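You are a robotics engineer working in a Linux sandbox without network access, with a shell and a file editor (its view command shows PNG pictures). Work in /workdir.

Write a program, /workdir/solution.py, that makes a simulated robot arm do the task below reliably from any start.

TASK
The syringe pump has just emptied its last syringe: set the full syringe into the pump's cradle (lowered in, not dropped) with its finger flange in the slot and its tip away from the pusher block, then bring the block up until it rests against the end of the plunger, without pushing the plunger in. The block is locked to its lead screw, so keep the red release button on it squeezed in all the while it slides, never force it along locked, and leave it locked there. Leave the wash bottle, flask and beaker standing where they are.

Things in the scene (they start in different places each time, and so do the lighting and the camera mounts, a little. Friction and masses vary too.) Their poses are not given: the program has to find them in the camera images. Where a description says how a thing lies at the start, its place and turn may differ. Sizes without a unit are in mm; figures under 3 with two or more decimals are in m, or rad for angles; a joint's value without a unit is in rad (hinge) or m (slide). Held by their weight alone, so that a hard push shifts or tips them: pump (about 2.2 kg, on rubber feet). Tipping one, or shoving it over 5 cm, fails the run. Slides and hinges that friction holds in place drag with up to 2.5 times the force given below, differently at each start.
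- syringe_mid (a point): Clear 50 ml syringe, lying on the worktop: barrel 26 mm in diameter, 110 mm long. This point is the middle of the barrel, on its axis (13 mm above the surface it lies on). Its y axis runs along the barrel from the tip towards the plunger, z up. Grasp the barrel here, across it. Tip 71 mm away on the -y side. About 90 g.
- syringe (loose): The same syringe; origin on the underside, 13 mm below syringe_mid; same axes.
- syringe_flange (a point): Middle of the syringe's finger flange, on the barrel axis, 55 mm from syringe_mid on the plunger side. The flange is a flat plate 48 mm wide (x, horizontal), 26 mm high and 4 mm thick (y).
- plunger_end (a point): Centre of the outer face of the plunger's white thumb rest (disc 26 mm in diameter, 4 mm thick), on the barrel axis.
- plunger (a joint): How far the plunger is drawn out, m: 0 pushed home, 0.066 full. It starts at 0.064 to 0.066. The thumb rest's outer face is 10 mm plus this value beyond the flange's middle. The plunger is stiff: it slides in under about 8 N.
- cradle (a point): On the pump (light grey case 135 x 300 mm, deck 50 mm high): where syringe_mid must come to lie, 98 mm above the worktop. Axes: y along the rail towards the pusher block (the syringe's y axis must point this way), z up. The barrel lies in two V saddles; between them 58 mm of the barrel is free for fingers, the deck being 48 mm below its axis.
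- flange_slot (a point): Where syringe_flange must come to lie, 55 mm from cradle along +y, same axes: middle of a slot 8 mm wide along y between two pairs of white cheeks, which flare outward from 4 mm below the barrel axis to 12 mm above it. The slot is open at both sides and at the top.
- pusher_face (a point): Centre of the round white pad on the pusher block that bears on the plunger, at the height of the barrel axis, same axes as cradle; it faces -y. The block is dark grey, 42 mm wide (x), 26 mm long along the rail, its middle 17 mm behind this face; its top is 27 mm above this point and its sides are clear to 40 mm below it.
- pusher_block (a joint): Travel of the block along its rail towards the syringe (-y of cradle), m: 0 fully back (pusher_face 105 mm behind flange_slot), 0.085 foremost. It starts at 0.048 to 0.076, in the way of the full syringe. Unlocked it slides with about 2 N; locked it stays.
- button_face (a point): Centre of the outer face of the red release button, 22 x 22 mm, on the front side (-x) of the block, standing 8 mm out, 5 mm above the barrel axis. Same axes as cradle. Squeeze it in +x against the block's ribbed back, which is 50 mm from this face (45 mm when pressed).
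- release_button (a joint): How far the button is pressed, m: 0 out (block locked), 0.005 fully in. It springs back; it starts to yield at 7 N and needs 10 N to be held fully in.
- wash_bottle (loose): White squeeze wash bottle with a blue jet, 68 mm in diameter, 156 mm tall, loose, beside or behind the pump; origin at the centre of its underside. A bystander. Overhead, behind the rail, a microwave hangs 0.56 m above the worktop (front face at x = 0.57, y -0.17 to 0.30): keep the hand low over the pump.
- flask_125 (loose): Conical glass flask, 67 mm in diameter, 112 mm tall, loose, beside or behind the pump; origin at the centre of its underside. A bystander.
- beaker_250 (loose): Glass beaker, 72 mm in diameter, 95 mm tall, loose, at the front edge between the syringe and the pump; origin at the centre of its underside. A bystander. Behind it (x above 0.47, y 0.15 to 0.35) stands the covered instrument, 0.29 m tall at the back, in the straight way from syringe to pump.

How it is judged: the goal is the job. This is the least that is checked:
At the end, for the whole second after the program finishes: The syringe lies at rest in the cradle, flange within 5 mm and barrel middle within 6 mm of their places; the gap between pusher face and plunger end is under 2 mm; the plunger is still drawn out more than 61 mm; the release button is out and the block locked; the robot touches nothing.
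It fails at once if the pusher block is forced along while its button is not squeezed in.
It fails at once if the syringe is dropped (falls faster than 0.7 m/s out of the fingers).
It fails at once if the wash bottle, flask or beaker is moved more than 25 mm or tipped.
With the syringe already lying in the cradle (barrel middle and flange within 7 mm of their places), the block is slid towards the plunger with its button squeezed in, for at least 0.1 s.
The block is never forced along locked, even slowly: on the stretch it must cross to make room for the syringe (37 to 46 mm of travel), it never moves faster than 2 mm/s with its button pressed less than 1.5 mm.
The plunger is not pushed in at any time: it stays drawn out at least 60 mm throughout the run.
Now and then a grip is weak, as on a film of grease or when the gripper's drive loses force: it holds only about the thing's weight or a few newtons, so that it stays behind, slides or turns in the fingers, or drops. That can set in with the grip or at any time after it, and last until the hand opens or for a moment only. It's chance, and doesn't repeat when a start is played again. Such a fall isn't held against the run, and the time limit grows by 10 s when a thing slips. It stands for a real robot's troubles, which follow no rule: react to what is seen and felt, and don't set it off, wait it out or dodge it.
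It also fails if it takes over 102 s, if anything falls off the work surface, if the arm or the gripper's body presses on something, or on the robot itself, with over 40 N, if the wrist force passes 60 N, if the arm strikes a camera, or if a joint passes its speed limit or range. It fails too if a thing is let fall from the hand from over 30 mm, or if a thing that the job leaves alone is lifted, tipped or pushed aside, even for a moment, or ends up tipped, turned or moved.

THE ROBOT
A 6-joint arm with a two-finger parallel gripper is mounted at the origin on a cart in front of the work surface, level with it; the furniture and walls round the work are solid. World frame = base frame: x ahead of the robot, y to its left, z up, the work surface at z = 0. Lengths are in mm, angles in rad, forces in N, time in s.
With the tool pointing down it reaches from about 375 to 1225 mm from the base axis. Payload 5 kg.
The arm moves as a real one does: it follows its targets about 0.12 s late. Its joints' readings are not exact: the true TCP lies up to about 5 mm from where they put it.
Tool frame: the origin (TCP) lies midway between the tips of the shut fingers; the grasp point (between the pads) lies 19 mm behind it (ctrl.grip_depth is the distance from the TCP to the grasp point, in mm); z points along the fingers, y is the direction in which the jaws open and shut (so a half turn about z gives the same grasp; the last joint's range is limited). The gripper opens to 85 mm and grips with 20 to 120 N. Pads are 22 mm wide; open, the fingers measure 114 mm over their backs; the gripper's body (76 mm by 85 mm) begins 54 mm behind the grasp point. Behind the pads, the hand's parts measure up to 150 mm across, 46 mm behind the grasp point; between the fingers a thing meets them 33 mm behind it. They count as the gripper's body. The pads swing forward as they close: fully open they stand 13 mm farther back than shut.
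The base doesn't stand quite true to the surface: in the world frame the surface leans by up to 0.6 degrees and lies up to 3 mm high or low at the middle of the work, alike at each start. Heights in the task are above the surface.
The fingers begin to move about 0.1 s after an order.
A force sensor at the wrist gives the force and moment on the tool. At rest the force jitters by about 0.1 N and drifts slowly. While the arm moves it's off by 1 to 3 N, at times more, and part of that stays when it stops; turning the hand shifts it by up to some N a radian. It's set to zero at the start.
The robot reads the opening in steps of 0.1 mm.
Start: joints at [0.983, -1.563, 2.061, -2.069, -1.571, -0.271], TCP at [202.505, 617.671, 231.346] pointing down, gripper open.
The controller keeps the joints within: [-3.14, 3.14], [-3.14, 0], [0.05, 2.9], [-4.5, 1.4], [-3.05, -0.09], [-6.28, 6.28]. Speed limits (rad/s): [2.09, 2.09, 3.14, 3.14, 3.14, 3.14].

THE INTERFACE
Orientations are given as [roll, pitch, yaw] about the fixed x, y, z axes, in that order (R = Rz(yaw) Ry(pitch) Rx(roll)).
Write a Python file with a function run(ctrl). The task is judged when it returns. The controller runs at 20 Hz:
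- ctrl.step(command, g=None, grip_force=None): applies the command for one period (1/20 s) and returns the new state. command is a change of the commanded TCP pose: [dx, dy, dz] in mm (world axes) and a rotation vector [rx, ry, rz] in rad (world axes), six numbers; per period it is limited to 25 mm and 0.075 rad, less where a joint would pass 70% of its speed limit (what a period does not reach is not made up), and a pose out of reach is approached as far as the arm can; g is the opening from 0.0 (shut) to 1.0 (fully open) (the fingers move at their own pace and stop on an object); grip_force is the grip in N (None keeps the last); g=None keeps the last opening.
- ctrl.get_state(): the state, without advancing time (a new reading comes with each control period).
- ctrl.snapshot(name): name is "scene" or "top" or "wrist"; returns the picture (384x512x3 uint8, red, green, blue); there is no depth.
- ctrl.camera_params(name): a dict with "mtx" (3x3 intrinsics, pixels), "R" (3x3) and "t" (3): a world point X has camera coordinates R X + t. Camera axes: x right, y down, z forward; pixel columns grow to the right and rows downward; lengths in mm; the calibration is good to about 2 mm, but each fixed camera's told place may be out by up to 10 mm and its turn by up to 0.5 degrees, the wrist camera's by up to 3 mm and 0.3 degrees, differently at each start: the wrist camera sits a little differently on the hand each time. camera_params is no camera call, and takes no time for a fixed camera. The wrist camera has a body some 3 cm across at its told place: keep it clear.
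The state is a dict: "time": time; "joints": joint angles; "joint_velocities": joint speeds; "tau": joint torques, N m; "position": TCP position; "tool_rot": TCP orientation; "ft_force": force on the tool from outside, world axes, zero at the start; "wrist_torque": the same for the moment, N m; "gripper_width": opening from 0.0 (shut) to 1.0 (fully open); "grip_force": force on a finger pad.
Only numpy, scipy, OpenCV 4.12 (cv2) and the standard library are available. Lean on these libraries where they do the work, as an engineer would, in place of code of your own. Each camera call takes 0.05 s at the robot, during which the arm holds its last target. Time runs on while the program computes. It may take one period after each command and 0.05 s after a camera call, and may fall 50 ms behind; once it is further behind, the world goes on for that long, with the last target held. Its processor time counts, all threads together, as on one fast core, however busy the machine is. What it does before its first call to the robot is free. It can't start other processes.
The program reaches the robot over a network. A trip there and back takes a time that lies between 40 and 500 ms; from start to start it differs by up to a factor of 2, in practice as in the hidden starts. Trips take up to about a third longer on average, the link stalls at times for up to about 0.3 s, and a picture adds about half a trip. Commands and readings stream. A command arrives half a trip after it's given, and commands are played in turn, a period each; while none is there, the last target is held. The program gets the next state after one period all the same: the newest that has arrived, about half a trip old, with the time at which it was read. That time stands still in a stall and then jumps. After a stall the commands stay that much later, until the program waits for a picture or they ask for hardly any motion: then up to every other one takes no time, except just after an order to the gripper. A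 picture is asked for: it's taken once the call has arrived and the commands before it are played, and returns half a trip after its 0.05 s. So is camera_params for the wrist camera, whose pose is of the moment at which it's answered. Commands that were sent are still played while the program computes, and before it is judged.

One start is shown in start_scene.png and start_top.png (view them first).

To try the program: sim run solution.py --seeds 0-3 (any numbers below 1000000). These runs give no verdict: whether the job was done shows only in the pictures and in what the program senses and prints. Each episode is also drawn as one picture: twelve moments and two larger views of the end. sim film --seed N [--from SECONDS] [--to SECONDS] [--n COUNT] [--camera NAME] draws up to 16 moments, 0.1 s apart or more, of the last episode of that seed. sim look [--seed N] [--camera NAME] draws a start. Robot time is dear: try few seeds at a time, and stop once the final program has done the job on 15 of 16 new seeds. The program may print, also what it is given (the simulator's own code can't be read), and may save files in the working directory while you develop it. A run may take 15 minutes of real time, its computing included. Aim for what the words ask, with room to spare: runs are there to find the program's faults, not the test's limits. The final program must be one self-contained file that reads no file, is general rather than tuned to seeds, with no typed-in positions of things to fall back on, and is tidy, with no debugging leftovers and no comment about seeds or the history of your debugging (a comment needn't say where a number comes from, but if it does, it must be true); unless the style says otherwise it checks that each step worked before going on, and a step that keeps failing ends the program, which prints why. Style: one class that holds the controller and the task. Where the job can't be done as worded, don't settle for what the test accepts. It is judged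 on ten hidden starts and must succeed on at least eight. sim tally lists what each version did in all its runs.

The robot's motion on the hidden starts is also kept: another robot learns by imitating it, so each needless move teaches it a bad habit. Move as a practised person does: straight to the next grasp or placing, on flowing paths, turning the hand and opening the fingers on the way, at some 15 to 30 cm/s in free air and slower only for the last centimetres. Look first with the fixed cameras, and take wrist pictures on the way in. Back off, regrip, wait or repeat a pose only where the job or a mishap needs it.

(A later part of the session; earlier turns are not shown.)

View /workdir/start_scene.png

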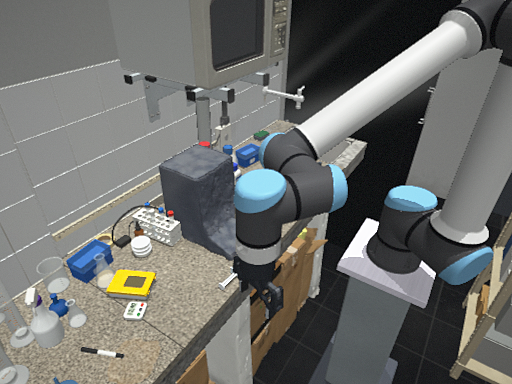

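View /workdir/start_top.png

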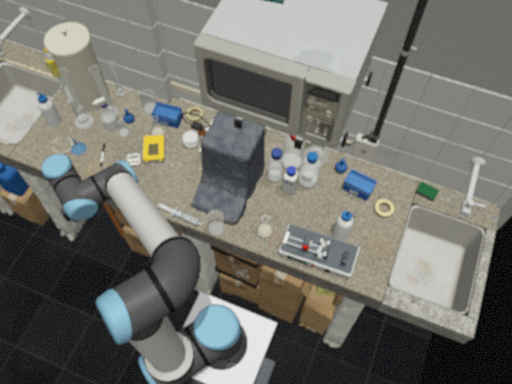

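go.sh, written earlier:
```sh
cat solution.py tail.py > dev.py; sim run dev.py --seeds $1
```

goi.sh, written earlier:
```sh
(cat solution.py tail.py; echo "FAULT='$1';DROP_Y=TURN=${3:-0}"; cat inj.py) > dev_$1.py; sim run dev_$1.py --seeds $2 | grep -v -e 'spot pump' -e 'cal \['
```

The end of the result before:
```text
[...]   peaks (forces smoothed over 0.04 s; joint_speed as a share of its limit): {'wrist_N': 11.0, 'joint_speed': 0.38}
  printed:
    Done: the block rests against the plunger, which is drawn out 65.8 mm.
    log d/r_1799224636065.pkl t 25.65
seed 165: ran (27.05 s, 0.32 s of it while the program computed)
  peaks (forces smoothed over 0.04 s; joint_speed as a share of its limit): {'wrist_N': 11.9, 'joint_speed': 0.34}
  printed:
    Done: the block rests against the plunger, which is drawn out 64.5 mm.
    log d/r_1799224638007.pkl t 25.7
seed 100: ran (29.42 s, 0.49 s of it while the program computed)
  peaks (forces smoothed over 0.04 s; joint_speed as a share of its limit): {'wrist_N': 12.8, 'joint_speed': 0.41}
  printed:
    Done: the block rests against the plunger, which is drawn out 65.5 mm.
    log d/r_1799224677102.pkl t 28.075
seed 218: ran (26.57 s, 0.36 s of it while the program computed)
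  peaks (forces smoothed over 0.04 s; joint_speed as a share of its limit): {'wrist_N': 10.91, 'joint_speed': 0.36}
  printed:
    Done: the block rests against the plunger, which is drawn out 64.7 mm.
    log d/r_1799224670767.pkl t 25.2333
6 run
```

```bash
cd /workdir && wc -l solution.py && cat solution.py
```

```bash
cd /workdir && cat goi.sh go.sh; ls; sim tally | tail -40
```

```text
808 solution.py
"""Load a full syringe into a syringe pump and bring the pusher block up to its plunger.

Units are mm, rad, N and s. A pose is [x, y, z, yaw, pitch, roll]: turns about z, then the
body's own x and y. Pump, syringe and hand share one convention: y along the barrel towards
the plunger, z up. The hand's origin is the TCP, its jaws move along x, and its camera is on
the +y side. A pump's or syringe's pose has a seventh entry: block travel or plunger draw.
"""
import itertools
from collections import namedtuple

import cv2
import numpy as np
from scipy.ndimage import uniform_filter1d
from scipy.optimize import least_squares
from scipy.spatial.transform import Rotation

PERIOD = 0.05
FULL_OPENING = 85.0
TOOL_IN_HAND = np.array([[0.0, 1, 0], [1, 0, 0], [0, 0, -1]])
IMAGE_SIZE = np.array([512, 384])

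BARREL_RADIUS = 13.0
FLANGE_Y = 55.0            # from the barrel's middle, and the slot from the cradle
THUMB_Y = 65.0             # thumb rest's outer face with the plunger pushed home
CRADLE_Z = 98.0
FACE_Y = 160.0             # pusher face at zero travel
BLOCK_MIDDLE = 17.0        # behind the pusher face
PRESSED_WIDTH = 45.0       # over the block with its button fully in
SLOT_PLAY = 2.0            # of the flange, either way
ROOMY_TRAVEL = 17.0        # leaves 12 mm behind a full plunger

HOVER = 60.0               # TCP above the cradle for the look before lowering
LANE_X = 455.0             # passes in front of the covered instrument and the microwave ...
LANE_Y = (50.0, 340.0)     # ... along this stretch
INSTRUMENT = ((465.0, 800.0), (145.0, 360.0))   # the fixed instrument's footprint
SADDLES = (((-28.0, 28.0), (-50.0, -29.0)), ((-33.0, 33.0), (29.0, 75.0)))   # from the cradle
BENCH = ((360.0, 760.0), (-560.0, 650.0))

SPEED = 280.0
ACCELERATION = 700.0
TURN_RADIUS = 220.0        # mm of path that one radian counts for
BUTTON_OUT = (-2.1, 0, -1)  # the hand follows the button's stroke by this, so as not to shove the pump
FLANGE_AIM = 1.2           # behind the slot's middle: the flange lands about this far ahead of its aim
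GRIP = 30.0
WIDE_OPENING = 66.0        # round the block, and to see the syringe between the fingers
BARREL_OPENING = 33.0
PAD = (7.6, 22.0)          # a fingertip's thickness and width
TRIES = 4

# A convex piece of a model. Its outline is sought in the picture as a fall of `channel` from
# inside to outside, except where the pieces named in `hidden_by` cover or adjoin it.
Part = namedtuple("Part", "points channel hidden_by", defaults=(None, ()))
View = namedtuple("View", "channels mtx R t")


# ---------------------------------------------------------------- geometry

def rotation(pose):
    return Rotation.from_euler("ZXY", pose[3:6]).as_matrix()


def wrapped(angle):
    return (angle + np.pi) % (2 * np.pi) - np.pi


def to_world(pose, points):
    return np.asarray(points, float) @ rotation(pose).T + pose[:3]


def to_local(pose, points):
    return (np.asarray(points, float) - pose[:3]) @ rotation(pose)


def make_pose(position, matrix):
    return np.r_[position, Rotation.from_matrix(matrix).as_euler("ZXY")]


def shifted(pose, x=0.0, y=0.0, z=0.0):
    """The pose moved along its own axes."""
    return np.r_[to_world(pose, (x, y, z)), pose[3:6]]


def at_height(pose, z):
    return np.r_[pose[:2], z, pose[3:6]]


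def relative(frame, pose):
    return make_pose(to_local(frame, pose[:3]), rotation(frame).T @ rotation(pose))


def compose(frame, pose):
    return make_pose(to_world(frame, pose[:3]), rotation(frame) @ rotation(pose))


def clear_height(x, y):
    """A TCP height that clears the beaker and, on the pump's side, the wash bottle's jet, while the
    wrist stays below the microwave and its brackets."""
    above = np.interp(y, (LANE_Y[0], LANE_Y[1], LANE_Y[1] + 60), (225, 165, 140))
    below = np.interp(y, (-130, -70), (208, 165))
    return np.interp(x, (470, 505), (above, min(above, below)))


def distance_to_rectangle(points, rectangle):
    """How far the nearest point lies outside a rectangle in plan view; negative inside it."""
    low, high = np.transpose(rectangle)
    return np.maximum(low - points[:, :2], points[:, :2] - high).max(axis=1).min()


def plan_path(waypoints, speed, end_speed, slow_zone):
    """One pose per period along the waypoints, with corners rounded and a gentle arrival."""
    weight = np.r_[1, 1, 1, [TURN_RADIUS] * 3]
    knots = np.array(waypoints) * weight
    knots = knots[np.r_[True, np.linalg.norm(np.diff(knots, axis=0), axis=1) > 1e-3]]
    if len(knots) < 2:
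        return knots / weight
    u = np.linspace(0, 1, 30)[:, None]
    curve = [knots[:1]]
    for before, corner, after in zip(knots, knots[1:], knots[2:]):
        a, b = (leg * min(0.49, 60 / np.linalg.norm(leg)) for leg in (before - corner, after - corner))
        curve.append(corner + (1 - u) ** 2 * a + u ** 2 * b)
    curve = np.vstack(curve + [knots[-1:]])
    along = np.r_[0, np.cumsum(np.linalg.norm(np.diff(curve, axis=0), axis=1))]
    s, ds = np.linspace(0, along[-1], int(along[-1]) + 12, retstep=True)
    curve = np.column_stack([np.interp(s, along, c) for c in curve.T])

    bend = np.linalg.norm(np.gradient(np.gradient(curve, ds, axis=0), ds, axis=0), axis=1)
    limit = np.minimum(speed, np.sqrt(ACCELERATION / (bend + 1e-9)))
    limit[s >= s[-1] - slow_zone] = min(end_speed, speed)
    limit[[0, -1]] = 0
    gain = 2 * ACCELERATION * s
    forward = np.minimum.accumulate(limit ** 2 - gain) + gain
    backward = np.minimum.accumulate((limit ** 2 + gain)[::-1])[::-1] - gain
    v = np.sqrt(np.minimum(forward, backward).clip(0))
    times = np.r_[0, np.cumsum(2 * ds / (v[1:] + v[:-1]))]
    timed = np.interp(np.arange(0, times[-1] + 2 * PERIOD, PERIOD), times, s)
    timed = uniform_filter1d(timed, 3, mode="nearest")
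    return np.column_stack([np.interp(timed, s, c) for c in curve.T]) / weight


# ---------------------------------------------------------------- models

def corners(xs, ys, zs):
    return np.array(list(itertools.product(xs, ys, zs)), float)


SPOKES = np.delete(corners(*[(-1, 0, 1)] * 3), 13, axis=0)
SPOKES /= np.linalg.norm(SPOKES, axis=1, keepdims=True)


def rounded(core, radius):
    return (np.asarray(core, float)[:, None] + radius * SPOKES).reshape(-1, 3)


def rounded_box(xs, ys, zs, radius):
    return rounded(corners(*[(lo + radius, hi - radius) for lo, hi in (xs, ys, zs)]), radius)


def cylinder(ys, radius, arc=np.pi):
    """A cylinder along y, or only the band within `arc` of its top."""
    return np.array([(radius * np.sin(a), y, radius * np.cos(a)) for y in ys for a in np.linspace(-arc, arc, 33)])


HAND = ("finger-1", "finger1", "link-1", "link1")
SYRINGE = ("barrel", "plate", "stem", "thumb")
CHEEKS = {
    f"cheek{sx}{sy}": Part(
        rounded([(sx * x, FLANGE_Y + sy * y, z) for x in (17.4, 30.7) for y, z in ((15.6, 7.7), (6.1, -2.1))], 2.3),
        "light", ("post",) + SYRINGE + HAND)
    for sx in (-1, 1) for sy in (-1, 1)}
PUMP_PARTS = {
    "deck": Part(corners((-46.2, 77.1), (-77.4, 211.4), (-50.3,)), "dark",
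                 ("block", "button", "end", "saddle", *CHEEKS) + SYRINGE + HAND),
    "post": Part(corners((-31, 31), (46, 64), (-48, -6))),
    "end": Part(corners((-26, 26), (194, 212), (-48, -10))),
    "saddle": Part(corners((-28, 28), (-50, -28), (-48, 0))),
    **CHEEKS}
BLOCK_PARTS = {   # y counts from the pusher face
    "block": Part(rounded_box((-21, 21), (4, 30), (-40, 27), 3)),
    "block top": Part(rounded_box((-21, 21), (4.6, 30), (17, 27), 3)),
    "pad": Part(cylinder((0.15, 3.85), 15.7, 0.9), "light", ("block top", "thumb") + HAND),
    "button": Part(rounded_box((-29.55, -15), (5.65, 28.15), (-6.3, 16.05), 3.2), "red", ("block",) + HAND)}
BARREL_PARTS = {
    "barrel": Part(cylinder((-54.3, 53), 12.85), "clear", ("plate", "cone", "tip") + HAND),
    "plate": Part(corners((-24, 24), (52, 60), (-13, 13))),
    "cone": Part(np.vstack([cylinder((-55,), 11), cylinder((-61,), 5)])),
    "tip": Part(cylinder((-71.3, -58), 2.85), "clear", ("barrel", "cone") + HAND),
    "flange": Part(rounded_box((-23.8, 23.8), (53.3, 56.7), (10, 13), 1.3), "light", ("barrel", "stem") + HAND),
    **{f"mark{i}": Part(corners((-3, 3) if i % 5 else (-5.5, 5.5), (y - 0.45, y + 0.45), (12.8,)), "dark", HAND)
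       for i, y in enumerate(np.linspace(-48.24, 40.06, 11))}}
STEM = corners((-6.85, 6.85), (-74, -4), (-1, 1))   # y counts from the thumb rest's outer face
THUMB = cylinder((-3.85, -0.15), 12.85, 1.1)
FINGER_SIDES = {  # the bright side of each fully open finger, as the wrist camera sees it
    side: Part(corners((side * 44.15, side * 49.17), (11,), (17.6, 51.3)), "log") for side in (-1, 1)}


def placed(parts, pose):
    matrix = rotation(pose)
    return {name: part._replace(points=part.points @ matrix.T + pose[:3]) for name, part in parts.items()}


def pump_model(pump):
    return placed(PUMP_PARTS, pump) | placed(BLOCK_PARTS, shifted(pump, y=FACE_Y - pump[6]))


def syringe_model(syringe):
    end = (0, THUMB_Y + syringe[6], 0)
    plunger = {"stem": Part(STEM + end, "light", ("plate", "thumb") + HAND),
               "thumb": Part(THUMB + end, "light", ("stem", "pad", "block top") + HAND)}
    return placed(BARREL_PARTS | plunger, syringe)


def hand_model(hand, opening):
    half, rise = opening / 2, 13 * (opening / FULL_OPENING) ** 2.5
    parts = {}
    for side in (-1, 1):
        finger = corners((side * half, side * (half + 8)), (-9, 11.5), (rise + 3, rise + 38))
        link = np.vstack([corners((side * (half + 7), side * (half + 13)), (-8, 8), (rise + 14,)),
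                          corners((side * (half + 6), side * (half + 42)), (-14, 14), (rise + 46,)),
                          corners((side * (half - 3), side * (half + 42)), (-14, 14), (rise + 65,))])
        parts |= {f"finger{side}": Part(finger), f"link{side}": Part(link)}
    return placed(parts, hand)


def masks_only(parts):
    return {name: Part(part.points) for name, part in parts.items()}


# Templates for the coarse search: layers of (channel, height, full contrast, plan view), where a
# plan view is rectangles (x0, x1, y0, y1, sign) painted in order: +1 narrow and bright, -1 plain.
PUMP_TEMPLATE = (
    ("light", CRADLE_Z - 50, 0.45, ((-52, 82, -82, 216, 1), (-45, 76, -76, 210, -1), (-35, 60, -55, 210, 0))),
    ("light", CRADLE_Z, 0.6, ((-33, 50, 10, 75, -1), (-15, 15, 15, 80, 0), (15, 33, 38, 72, 1), (-33, -15, 38, 72, 1))),
    ("red", CRADLE_Z + 10, 0.15, ((-33, -20, 85, 180, 1),)))
SYRINGE_TEMPLATE = (
    ("clear", BARREL_RADIUS, 0.45, ((-32, 32, -85, 145, -1), (-12, 12, -56, 55, 1), (-4, 4, -71, -56, 1),
                                    (-25, 25, 51, 59, 1), (-8, 8, 55, 128, 1), (-13, 13, 125, 131, 1))),)


# ---------------------------------------------------------------- vision

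def make_view(image, mtx, R, t):
    red, green, blue = cv2.split(image.astype(np.float32))
    channels = {"light": red / 130, "dark": -red / 130, "log": np.log(red + 10),
                "red": 1.2 * (red - green) / (red + green + 20), "clear": (blue - 0.6 * red) / 60}
    return View(channels, np.asarray(mtx), np.asarray(R), np.asarray(t))


def project(view, points):
    pixels = (points @ view.R.T + view.t) @ view.mtx.T
    return pixels[..., :2] / pixels[..., 2:]


def sample(view, channel, pixels):
    return cv2.remap(view.channels[channel], pixels.astype(np.float32), None, cv2.INTER_LINEAR,
                     borderMode=cv2.BORDER_REPLICATE)


def match_template(view, template, region, yaws, step, lift=0.0):
    """The best [x, y, yaw] of a template's origin within a region of the bench, and its score."""
    reach = int(max(np.abs(np.array(plan)[:, :4]).max() for *_, plan in template) / step) + 4
    xs, ys = (lo + step * np.arange(-reach, int((hi - lo) / step) + reach + 1) for lo, hi in region)
    x, y = np.meshgrid(*[step * np.arange(-reach, reach + 1)] * 2)
    layers = []
    for channel, height, contrast, plan in template:
        ground = np.dstack(np.meshgrid(xs, ys) + (np.full((len(ys), len(xs)), height + lift),))
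        kernel = np.zeros(x.shape, np.float32)
        for x0, x1, y0, y1, sign in plan:
            kernel[(x0 <= x) & (x <= x1) & (y0 <= y) & (y <= y1)] = sign
        for signed in (kernel > 0, kernel < 0):
            kernel[signed] /= max(signed.sum(), 1)
        picture = cv2.GaussianBlur(sample(view, channel, project(view, ground)), (0, 0), 0.6)
        narrow = cv2.morphologyEx(picture, cv2.MORPH_TOPHAT, np.ones((int(44 / step) | 1,) * 2, np.uint8))
        layers.append((np.minimum(narrow / contrast, 1), kernel))
    found = []
    for yaw in yaws:
        turn = cv2.getRotationMatrix2D((reach, reach), -np.degrees(yaw), 1)
        scores = sum(cv2.matchTemplate(picture, cv2.warpAffine(kernel, turn, kernel.shape), cv2.TM_CCORR)
                     for picture, kernel in layers)
        _, score, _, (column, row) = cv2.minMaxLoc(scores)
        found.append((score, xs[column + reach], ys[row + reach], yaw))
    score, *place = max(found)
    return np.array(place), score


def around(pose, margin):
    return [(c - margin, c + margin) for c in pose[:2]]


def find_travel(view, pump):
    """The block's travel, from where along the rail the button's red begins and ends."""
    travels = np.arange(-5.0, 91.0)
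    strip = corners((-28.5, -27, -25.5), BLOCK_MIDDLE + np.arange(-19.5, 20), (14,))
    sign = np.where(np.abs(strip[:, 1] - BLOCK_MIDDLE) < 11, 1, -1)
    points = strip + np.outer(FACE_Y - travels, (0, 1, 0))[:, None]
    return travels[np.argmax(sample(view, "red", project(view, to_world(pump, points))) @ sign)]


def outline(view, parts):
    """Points along the parts' visible outlines: their part, the two model points they lie
    between, the share of the way between these, their pixel and their outward normal."""
    pixels = project(view, np.vstack([part.points for part in parts.values()]))
    ends = np.cumsum([0] + [len(part.points) for part in parts.values()])
    hulls = {name: lo + cv2.convexHull(pixels[lo:hi].astype(np.float32), returnPoints=False)[:, 0]
             for name, lo, hi in zip(parts, ends, ends[1:])}
    covers, found = {}, []
    for name, part in parts.items():
        if part.channel is None:
            continue
        if part.hidden_by not in covers:
            cover = covers[part.hidden_by] = np.zeros(IMAGE_SIZE[::-1], np.uint8)
            for other in set(part.hidden_by) & set(parts):
                polygon = np.round(pixels[hulls[other]].clip(-5000, 5000) * 8).astype(np.int32)
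                cv2.fillConvexPoly(cover, polygon, 1, shift=3)
                cv2.polylines(cover, [polygon], True, 1, 2, shift=3)
        a, b = hulls[name], np.roll(hulls[name], -1)
        side = pixels[b] - pixels[a]
        length = np.linalg.norm(side, axis=1) + 1e-9
        along = np.r_[0, np.cumsum(length)]
        s = np.arange(1.0, min(along[-1], 5000), 2.5)
        i = np.searchsorted(along, s) - 1
        share = ((s - along[i]) / length[i])[:, None]
        spot = pixels[a[i]] + share * side[i]
< truncated lines 324-514 >
...ew):
        (x, y, yaw), score = match_template(view, PUMP_TEMPLATE, BENCH, np.radians(np.arange(-40, 41, 4)), 5.0)
        self.pump = np.array([x, y, CRADLE_Z, yaw, 0, 0, 0])
        self.pump[6] = find_travel(view, self.pump)
        return score > 0.7

    def spot_syringe(self, view):
        """Keep the best sighting so far. In doubt, the plunger points the way that needs less turning."""
        for middle, handicap in ((0, 0.0), (180, 0.05)):
            yaws = np.radians(middle + np.arange(-90, 90, 5))
            (x, y, yaw), score = match_template(view, SYRINGE_TEMPLATE, BENCH, yaws, 4.0)
            if score - handicap > self.sighting[0]:
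                self.sighting = score - handicap, np.array([x, y, BARREL_RADIUS, wrapped(yaw), 0, 0, 65])

    def measure_pump(self, view, masks, search=False, block_in_view=True):
        guess = self.pump.copy()
        if search:
            yaws = guess[3] + np.radians(np.arange(-6, 6.1, 1.5))
            guess[[0, 1, 3]], _ = match_template(view, PUMP_TEMPLATE, around(guess, 40), yaws, 2.0)
        if block_in_view:
            guess[6] = find_travel(view, guess)
        height, tilt = (3, 0.002) if search else (0.3, 0.0005)
        pump, support = fit_model(view, pump_model, guess, (3, 3, height, 0.03, tilt, tilt, 3 * block_in_view), masks)
        if support("deck") < 0.6 or support("button" if block_in_view else "cheek") < 0.35:
            return False
        self.pump = pump
        return True

    def look_at_pump(self, search=False, masks=None):
        """Measure the pump from where the hand is. Returns the picture and the hand in it."""
        for attempt in range(TRIES):
            view, hand = self.wrist_view()
            if self.measure_pump(view, hand | (masks or {}), search or attempt > 0):
                return view, hand
        raise RuntimeError("the wrist camera cannot make out the pump")

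    def fit_syringe(self, view, masks, guesses, spread):
        """The syringe's pose from the first guess that fits well, else from the best, else None."""
        best, best_quality = None, 0.52
        for guess in guesses:
            syringe, support = fit_model(view, syringe_model, guess, spread, masks, (6, 4, 3, 2))
            quality = np.mean([support("barrel", "stem"), support("flange", "thumb"), support("mark")])
            if quality > best_quality and support("flange") > 0.25:
                best, best_quality = syringe, quality
            if best_quality > 0.76:
                break
        return best

    def measure_lying_syringe(self):
        view, hand = self.wrist_view()

        def guesses():
            near = np.radians(np.arange(-10, 10.1, 2))
            searches = [(near, 45, 1.5, self.syringe[2] - BARREL_RADIUS)]
            searches += [(np.radians(np.arange(-180, 180, 4)), 120, 3.0, lift) for lift in (0, 30, 60, 90)]
            for turns, margin, step, lift in searches:
                (x, y, yaw), _ = match_template(view, SYRINGE_TEMPLATE, around(self.syringe, margin),
                                                self.syringe[3] + turns, step, lift)
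                yield np.r_[x, y, BARREL_RADIUS + lift, wrapped(yaw), 0, 0, self.syringe[6]]
            yield self.syringe

        self.syringe = self.fit_syringe(view, hand, guesses(), (3, 3, 3, 0.03, 0.005, 0.02, 0))
        return self.syringe is not None

    def measure_held_syringe(self, view, masks, expected):
        """The syringe's pose in the hand, in which it may have slid or turned."""
        slips = [(y, pitch) for y in (0, -7, 7) for pitch in np.radians((0, -10, 10, -20, 20, -30, 30, -40, 40))]
        guesses = (np.r_[compose(self.hand, expected + (0, y, 0, 0, pitch, 0)), self.syringe[6]] for y, pitch in slips)
        syringe = self.fit_syringe(view, masks, guesses, (2, 3, 3, 0.02, 0.05, 0.05, 0))
        return None if syringe is None else relative(self.hand, syringe)

    def inspect_cradle(self):
        """Rise to where the camera is over the plunger's end. True if the syringe lies seated."""
        lookout = shifted(self.pump, y=58, z=55)
        self.move(shifted(self.target, z=40), lookout)
        draw = self.syringe[6]
        view, masks = self.look_at_pump(masks=syringe_model(np.r_[self.pump[:6], draw]))
        masks |= pump_model(self.pump)
        guesses = (np.r_[shifted(self.pump, y=y), draw] for y in (-0.5, -3, 2))
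        syringe = self.fit_syringe(view, masks, guesses, (1, 2, 1, 0.01, 0.005, 0.05, 0))
        self.syringe = np.r_[self.pump[:6], draw] if syringe is None else syringe
        points = [(0, 0, 0), (0, FLANGE_Y, 0)]
        if syringe is None or np.abs(to_world(syringe, points) - to_world(self.pump, points)).max() > 4:
            return False

        def seated(values):   # in the saddles it can only slide and roll
            y, roll, drawn = values
            return np.r_[compose(self.pump, np.array([0, y, 0, 0, 0, roll])), drawn]

        # A short reach, lest the thumb rest be taken for the white pad right behind it.
        guess = to_local(self.pump, syringe[:3])[1], relative(self.pump, syringe)[5], draw
        values, _ = fit_model(view, lambda v: syringe_model(seated(v)), guess, (2, 0.05, 1), masks, (4, 3, 2))
        self.syringe = seated(values)
        return True

    def gap(self):
        plunger_end = to_world(self.syringe, (0, THUMB_Y + self.syringe[6], 0))
        return FACE_Y - self.pump[6] - to_local(self.pump, plunger_end)[1]

    # ------------------------------------------------------------ the pusher block

    def block_grasp(self, travel):
        """The hand with its pads centred on the pressed button and on the block's back."""
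        return shifted(self.pump, -1.8, FACE_Y - travel + BLOCK_MIDDLE, -14.0)

    def slide_block(self, travel, speed, end_speed, force_limit):
        """Squeeze the button, slide the block, let it lock. Stops sliding if the squeeze slackens or
        the block resists; the caller looks how far it got."""
        rail, rest = rotation(self.pump)[:, 1], self.force
        pressed = self.block_grasp(self.pump[6])
        grasp = shifted(pressed, *BUTTON_OUT)
        above = [shifted(grasp, z=50)] if self.target[2] > grasp[2] + 30 else []
        if not self.move(*above, grasp, opening=WIDE_OPENING, end_speed=90, slow_zone=10, stop_if=self.pushed(15)):
            print("The hand touched something on its way to the block.")
            self.back_off(50)
            return

        def trouble():
            return not self.holds(PRESSED_WIDTH, 1.5) or abs((self.force - rest) @ rail) > force_limit

        self.step(self.target, 51.0, GRIP)
        self.hold(2)
        self.ease_fingers(pressed, 51.0, PRESSED_WIDTH - 1)
        if not self.squeeze(PRESSED_WIDTH, 1.5):
            print("The button is not squeezed in.")
        else:
            if not self.move(self.block_grasp(travel), speed=speed, end_speed=end_speed, slow_zone=3, stop_if=trouble):
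                print("Stopped sliding: the squeeze slackened or the block resists.")
            self.hold(2)   # the arm lags, and the block must stand before it locks
        self.ease_fingers(shifted(self.target, *BUTTON_OUT), PRESSED_WIDTH, 53.0)
        self.release(WIDE_OPENING)

    # ------------------------------------------------------------ the syringe

    def find_syringe(self):
        """Use the top camera's sighting. If the arm may have hidden the syringe, look again, and if
        need be take the arm out of the way."""
        for y in (None, LANE_Y[1] + 250, LANE_Y[0] - 450):
            if y is not None:
                self.move(*self.route(np.array([LANE_X, y, clear_height(LANE_X, y), 0, 0, 0])))
            if self.sighting[0] < 0.7:
                self.spot_syringe(self.top_view())
            if self.sighting[0] > 0.56:
                self.syringe, self.sighting = self.sighting[1], (0.0, None)
                return
        raise RuntimeError("the syringe is nowhere to be seen")

    def barrel_grasp(self):
        """The hand at the barrel's middle, or as near it as leaves the fingertips room."""
        outer = BARREL_OPENING / 2 + PAD[0]
        tips = corners((-outer, -BARREL_RADIUS, BARREL_RADIUS, outer), np.linspace(-0.5, 0.5, 9) * PAD[1], (0,))

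        def grasp(shift):
            return shifted(np.r_[self.syringe[:5], 0], *shift, -8)

        def merit(shift):
            points = to_world(grasp(shift), tips)
            room = min(distance_to_rectangle(points, INSTRUMENT),
                       *(distance_to_rectangle(to_local(self.pump, points), saddle) for saddle in SADDLES))
            return min(room, 3) - 0.3 * abs(shift[0]) - 0.03 * abs(shift[1])

        return grasp(max(itertools.product((-1.5, 0, 1.5), range(-12, 13, 4)), key=merit))

    def holds_syringe(self):
        return abs(self.opening - 2 * BARREL_RADIUS) < 4

    def pick_syringe(self):
        """Look at the syringe from above it and grasp the barrel's middle. Returns its pose in the hand, or None."""
        if self.syringe is None:
            self.find_syringe()
        for _ in range(2):
            height = 120 if self.syringe[1] > LANE_Y[1] - 50 else clear_height(*self.syringe[:2])
            self.move(*self.route(np.r_[self.syringe[:2], height, self.syringe[3], 0, 0]), opening=WIDE_OPENING)
            if not self.measure_lying_syringe():
                print("The syringe is not where it seemed to be.")
                return None
            off = relative(self.target, self.syringe)
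            if np.hypot(*off[:2]) < 45 and abs(off[3]) < 0.3:
                break
        grasp = self.barrel_grasp()
        if not self.move(shifted(grasp, z=85), grasp, opening=BARREL_OPENING, end_speed=70, slow_zone=12,
                         stop_if=self.pushed(12)):
            print("The hand touched something on its way to the syringe.")
            self.back_off(60)
            return None
        for _ in range(2):
            if self.squeeze(2 * BARREL_RADIUS - 1, 2.5):
                return relative(grasp, self.syringe) * (0, 1, 1, 0, 0, 1)   # the jaws centre and align it
            print("No firm grip on the barrel.")
            self.step(self.target, BARREL_OPENING)
            self.wait_until(lambda: self.opening > BARREL_OPENING - 2, 1.5)
        return None

    def carry_syringe(self):
        """Carry the syringe to above the cradle. False if it is lost on the way."""
        if self.move(*self.route(shifted(self.pump, z=HOVER)), stop_if=lambda: not self.holds_syringe()):
            return True
        print("The syringe slipped out of the fingers.")
        self.syringe = np.r_[self.hand[:2], BARREL_RADIUS, self.hand[3], 0, 0, self.syringe[6]]
        self.move(self.target + (0, 0, 10, 0, 0, 0))
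        return False

    def seat_syringe(self, expected):
        """Lower the held syringe until the saddles bear it, and let go. False if it is lost first."""
        for _ in range(TRIES):
            view, hand = self.wrist_view()
            if not self.holds_syringe():
                print("The syringe slipped out of the fingers.")
                self.syringe = np.r_[self.pump[:6], self.syringe[6]]
                return False
            held = self.measure_held_syringe(view, hand, expected)
            if held is None:
                continue
            expected = held
            syringe = syringe_model(np.r_[compose(self.hand, held), self.syringe[6]])
            if not any(self.measure_pump(view, hand | syringe, search, False) for search in (False, True)):
                continue
            seat = compose(shifted(self.pump, y=FLANGE_AIM), relative(np.r_[held[:5], 0], np.zeros(6)))
            seat[2] += max(0.0, 24 * abs(np.sin(held[5])) - 3)   # rolled, the flange lands on a corner
            rest = self.force

            def blocked():
                return np.linalg.norm(self.force - rest) > 8 and self.hand[2] > seat[2] + 3

            def touched():
                return blocked() or (self.force[2] - rest[2] > 1.5 and self.hand[2] <= seat[2] + 3)

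            if self.move(at_height(seat, seat[2] + 28), at_height(seat, seat[2] + 1.5), end_speed=35, slow_zone=10,
                         stop_if=blocked):
                self.move(at_height(seat, seat[2] - 4), speed=2.0, stop_if=touched)
            if not blocked():
                self.release(BARREL_OPENING + 12)
                return True
            print("The syringe met something above its seat.")
            self.move(at_height(self.target, self.pump[2] + HOVER))
        raise RuntimeError("the syringe cannot be lowered into the cradle")

    # ------------------------------------------------------------ the task

    def survey(self):
        for _ in range(TRIES):
            view = self.top_view()
            if self.spot_pump(view):
                self.spot_syringe(view)
                self.calibrate_wrist_camera()
                return
        raise RuntimeError("the pump is nowhere to be seen")

    def make_room(self):
        grasp = self.block_grasp(self.pump[6])
        self.move(at_height(grasp, min(195, clear_height(*grasp[:2]))))
        self.look_at_pump(search=True)
        for _ in range(TRIES):
            self.slide_block(ROOMY_TRAVEL, speed=50, end_speed=50, force_limit=12)
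            self.look_at_pump()
            if self.pump[6] < ROOMY_TRAVEL + 5:
                return
        raise RuntimeError("the block does not slide back")

    def load_syringe(self):
        for _ in range(TRIES):
            held = self.pick_syringe()
            if held is not None and self.carry_syringe() and self.seat_syringe(held):
                if self.inspect_cradle():
                    return
                print("The syringe does not lie in its seat.")
        raise RuntimeError("the syringe does not get into the cradle")

    def bring_up_block(self):
        """Close the gap and go on by part of the flange's play in its slot: the block then rests
        against the plunger while the syringe is still free to give way."""
        for _ in range(TRIES):
            play = SLOT_PLAY + to_local(self.pump, self.syringe[:3])[1]
            travel = self.pump[6] + self.gap() + np.clip(0.5 * play, 0.3, 1.3)
            self.slide_block(travel, speed=30, end_speed=8, force_limit=8)
            if not self.inspect_cradle():
                raise RuntimeError("the syringe has left its seat")
            if self.syringe[6] < 62:
                raise RuntimeError("the plunger has been pushed in")
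            if self.gap() < 0.8:
                return
        raise RuntimeError("the block does not come up to the plunger")

    def run(self):
        self.survey()
        self.make_room()
        self.load_syringe()
        self.bring_up_block()
        print(f"Done: the block rests against the plunger, which is drawn out {self.syringe[6]:.1f} mm.")


def run(ctrl):
    try:
        SyringeLoader(ctrl).run()
    except RuntimeError as error:
        print(f"Stopped: {error}.")
```

```text
(cat solution.py tail.py; echo "FAULT='$1';DROP_Y=TURN=${3:-0}"; cat inj.py) > dev_$1.py; sim run dev_$1.py --seeds $2 | grep -v -e 'spot pump' -e 'cal \['
cat solution.py tail.py > dev.py; sim run dev.py --seeds $1
a.png
b.png
ba.py
cal.py
cal2.py
d
dev.py
dev_drop.py
dev_slack.py
dev_slack2.py
dev_stay.py
dev_turn.py
dist.npy
go.sh
goi.sh
inj.py
looks
pics
probe0.py
probe1.py
probe2.py
show.py
solution.py
start_scene.png
start_top.png
t_dist.py
t_fit.py
t_gap.py
t_log.py
t_top.py
tail.py
trace.py
util.py
v0.py
v1.py
v2.py
v3.py
v4.py
v5.py
v6.py
v7.py
v8.py
vis.py
work_debug.py
versions 1-3: 6 runs
version 4, dev.py: 3 runs, on seeds 0,2-3; peak wrist force 13 N, highest fall 0 mm, largest shift of a thing to be left alone 0 mm
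version 5, dev.py: 6 runs, on seeds 2,4-8; peak wrist force 29 N, highest fall 0 mm, largest shift of a thing to be left alone 0 mm
version 6, dev.py: 8 runs, on seeds 9-16; peak wrist force 13 N, highest fall 0 mm, largest shift of a thing to be left alone 0 mm
version 7, dev_stay.py: 1 runs, on seeds 17; peak wrist force 12 N, highest fall 0 mm, largest shift of a thing to be left alone 0 mm
version 8, dev_turn.py: 1 runs, on seeds 18; peak wrist force 11 N, highest fall 0 mm, largest shift of a thing to be left alone 0 mm
version 9, dev_slack.py: 1 runs, on seeds 19; peak wrist force 11 N, highest fall 0 mm, largest shift of a thing to be left alone 0 mm
version 10, dev_drop.py: 1 runs, on seeds 20; peak wrist force 10 N, highest fall 164 mm, largest shift of a thing to be left alone 5 mm
version 11, dev.py: 6 runs, on seeds 3,7,13-14,21-22; peak wrist force 11 N, highest fall 0 mm, largest shift of a thing to be left alone 0 mm
version 12, dev_slack2.py: 1 runs, on seeds 23; peak wrist force 83 N, highest fall 0 mm, largest shift of a thing to be left alone 0 mm
version 13, dev_drop.py: 1 runs, on seeds 24; peak wrist force 33 N, highest fall 75 mm, largest shift of a thing to be left alone 0 mm
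version 14, probe2.py: 1 runs, on seeds 4; peak wrist force 55 N, highest fall 0 mm, largest shift of a thing to be left alone 0 mm
version 15, dev.py: 6 runs, on seeds 23,100,125,165,183,218; peak wrist force 13 N, highest fall 0 mm, largest shift of a thing to be left alone 0 mm
The program as it stands hasn't run.
```

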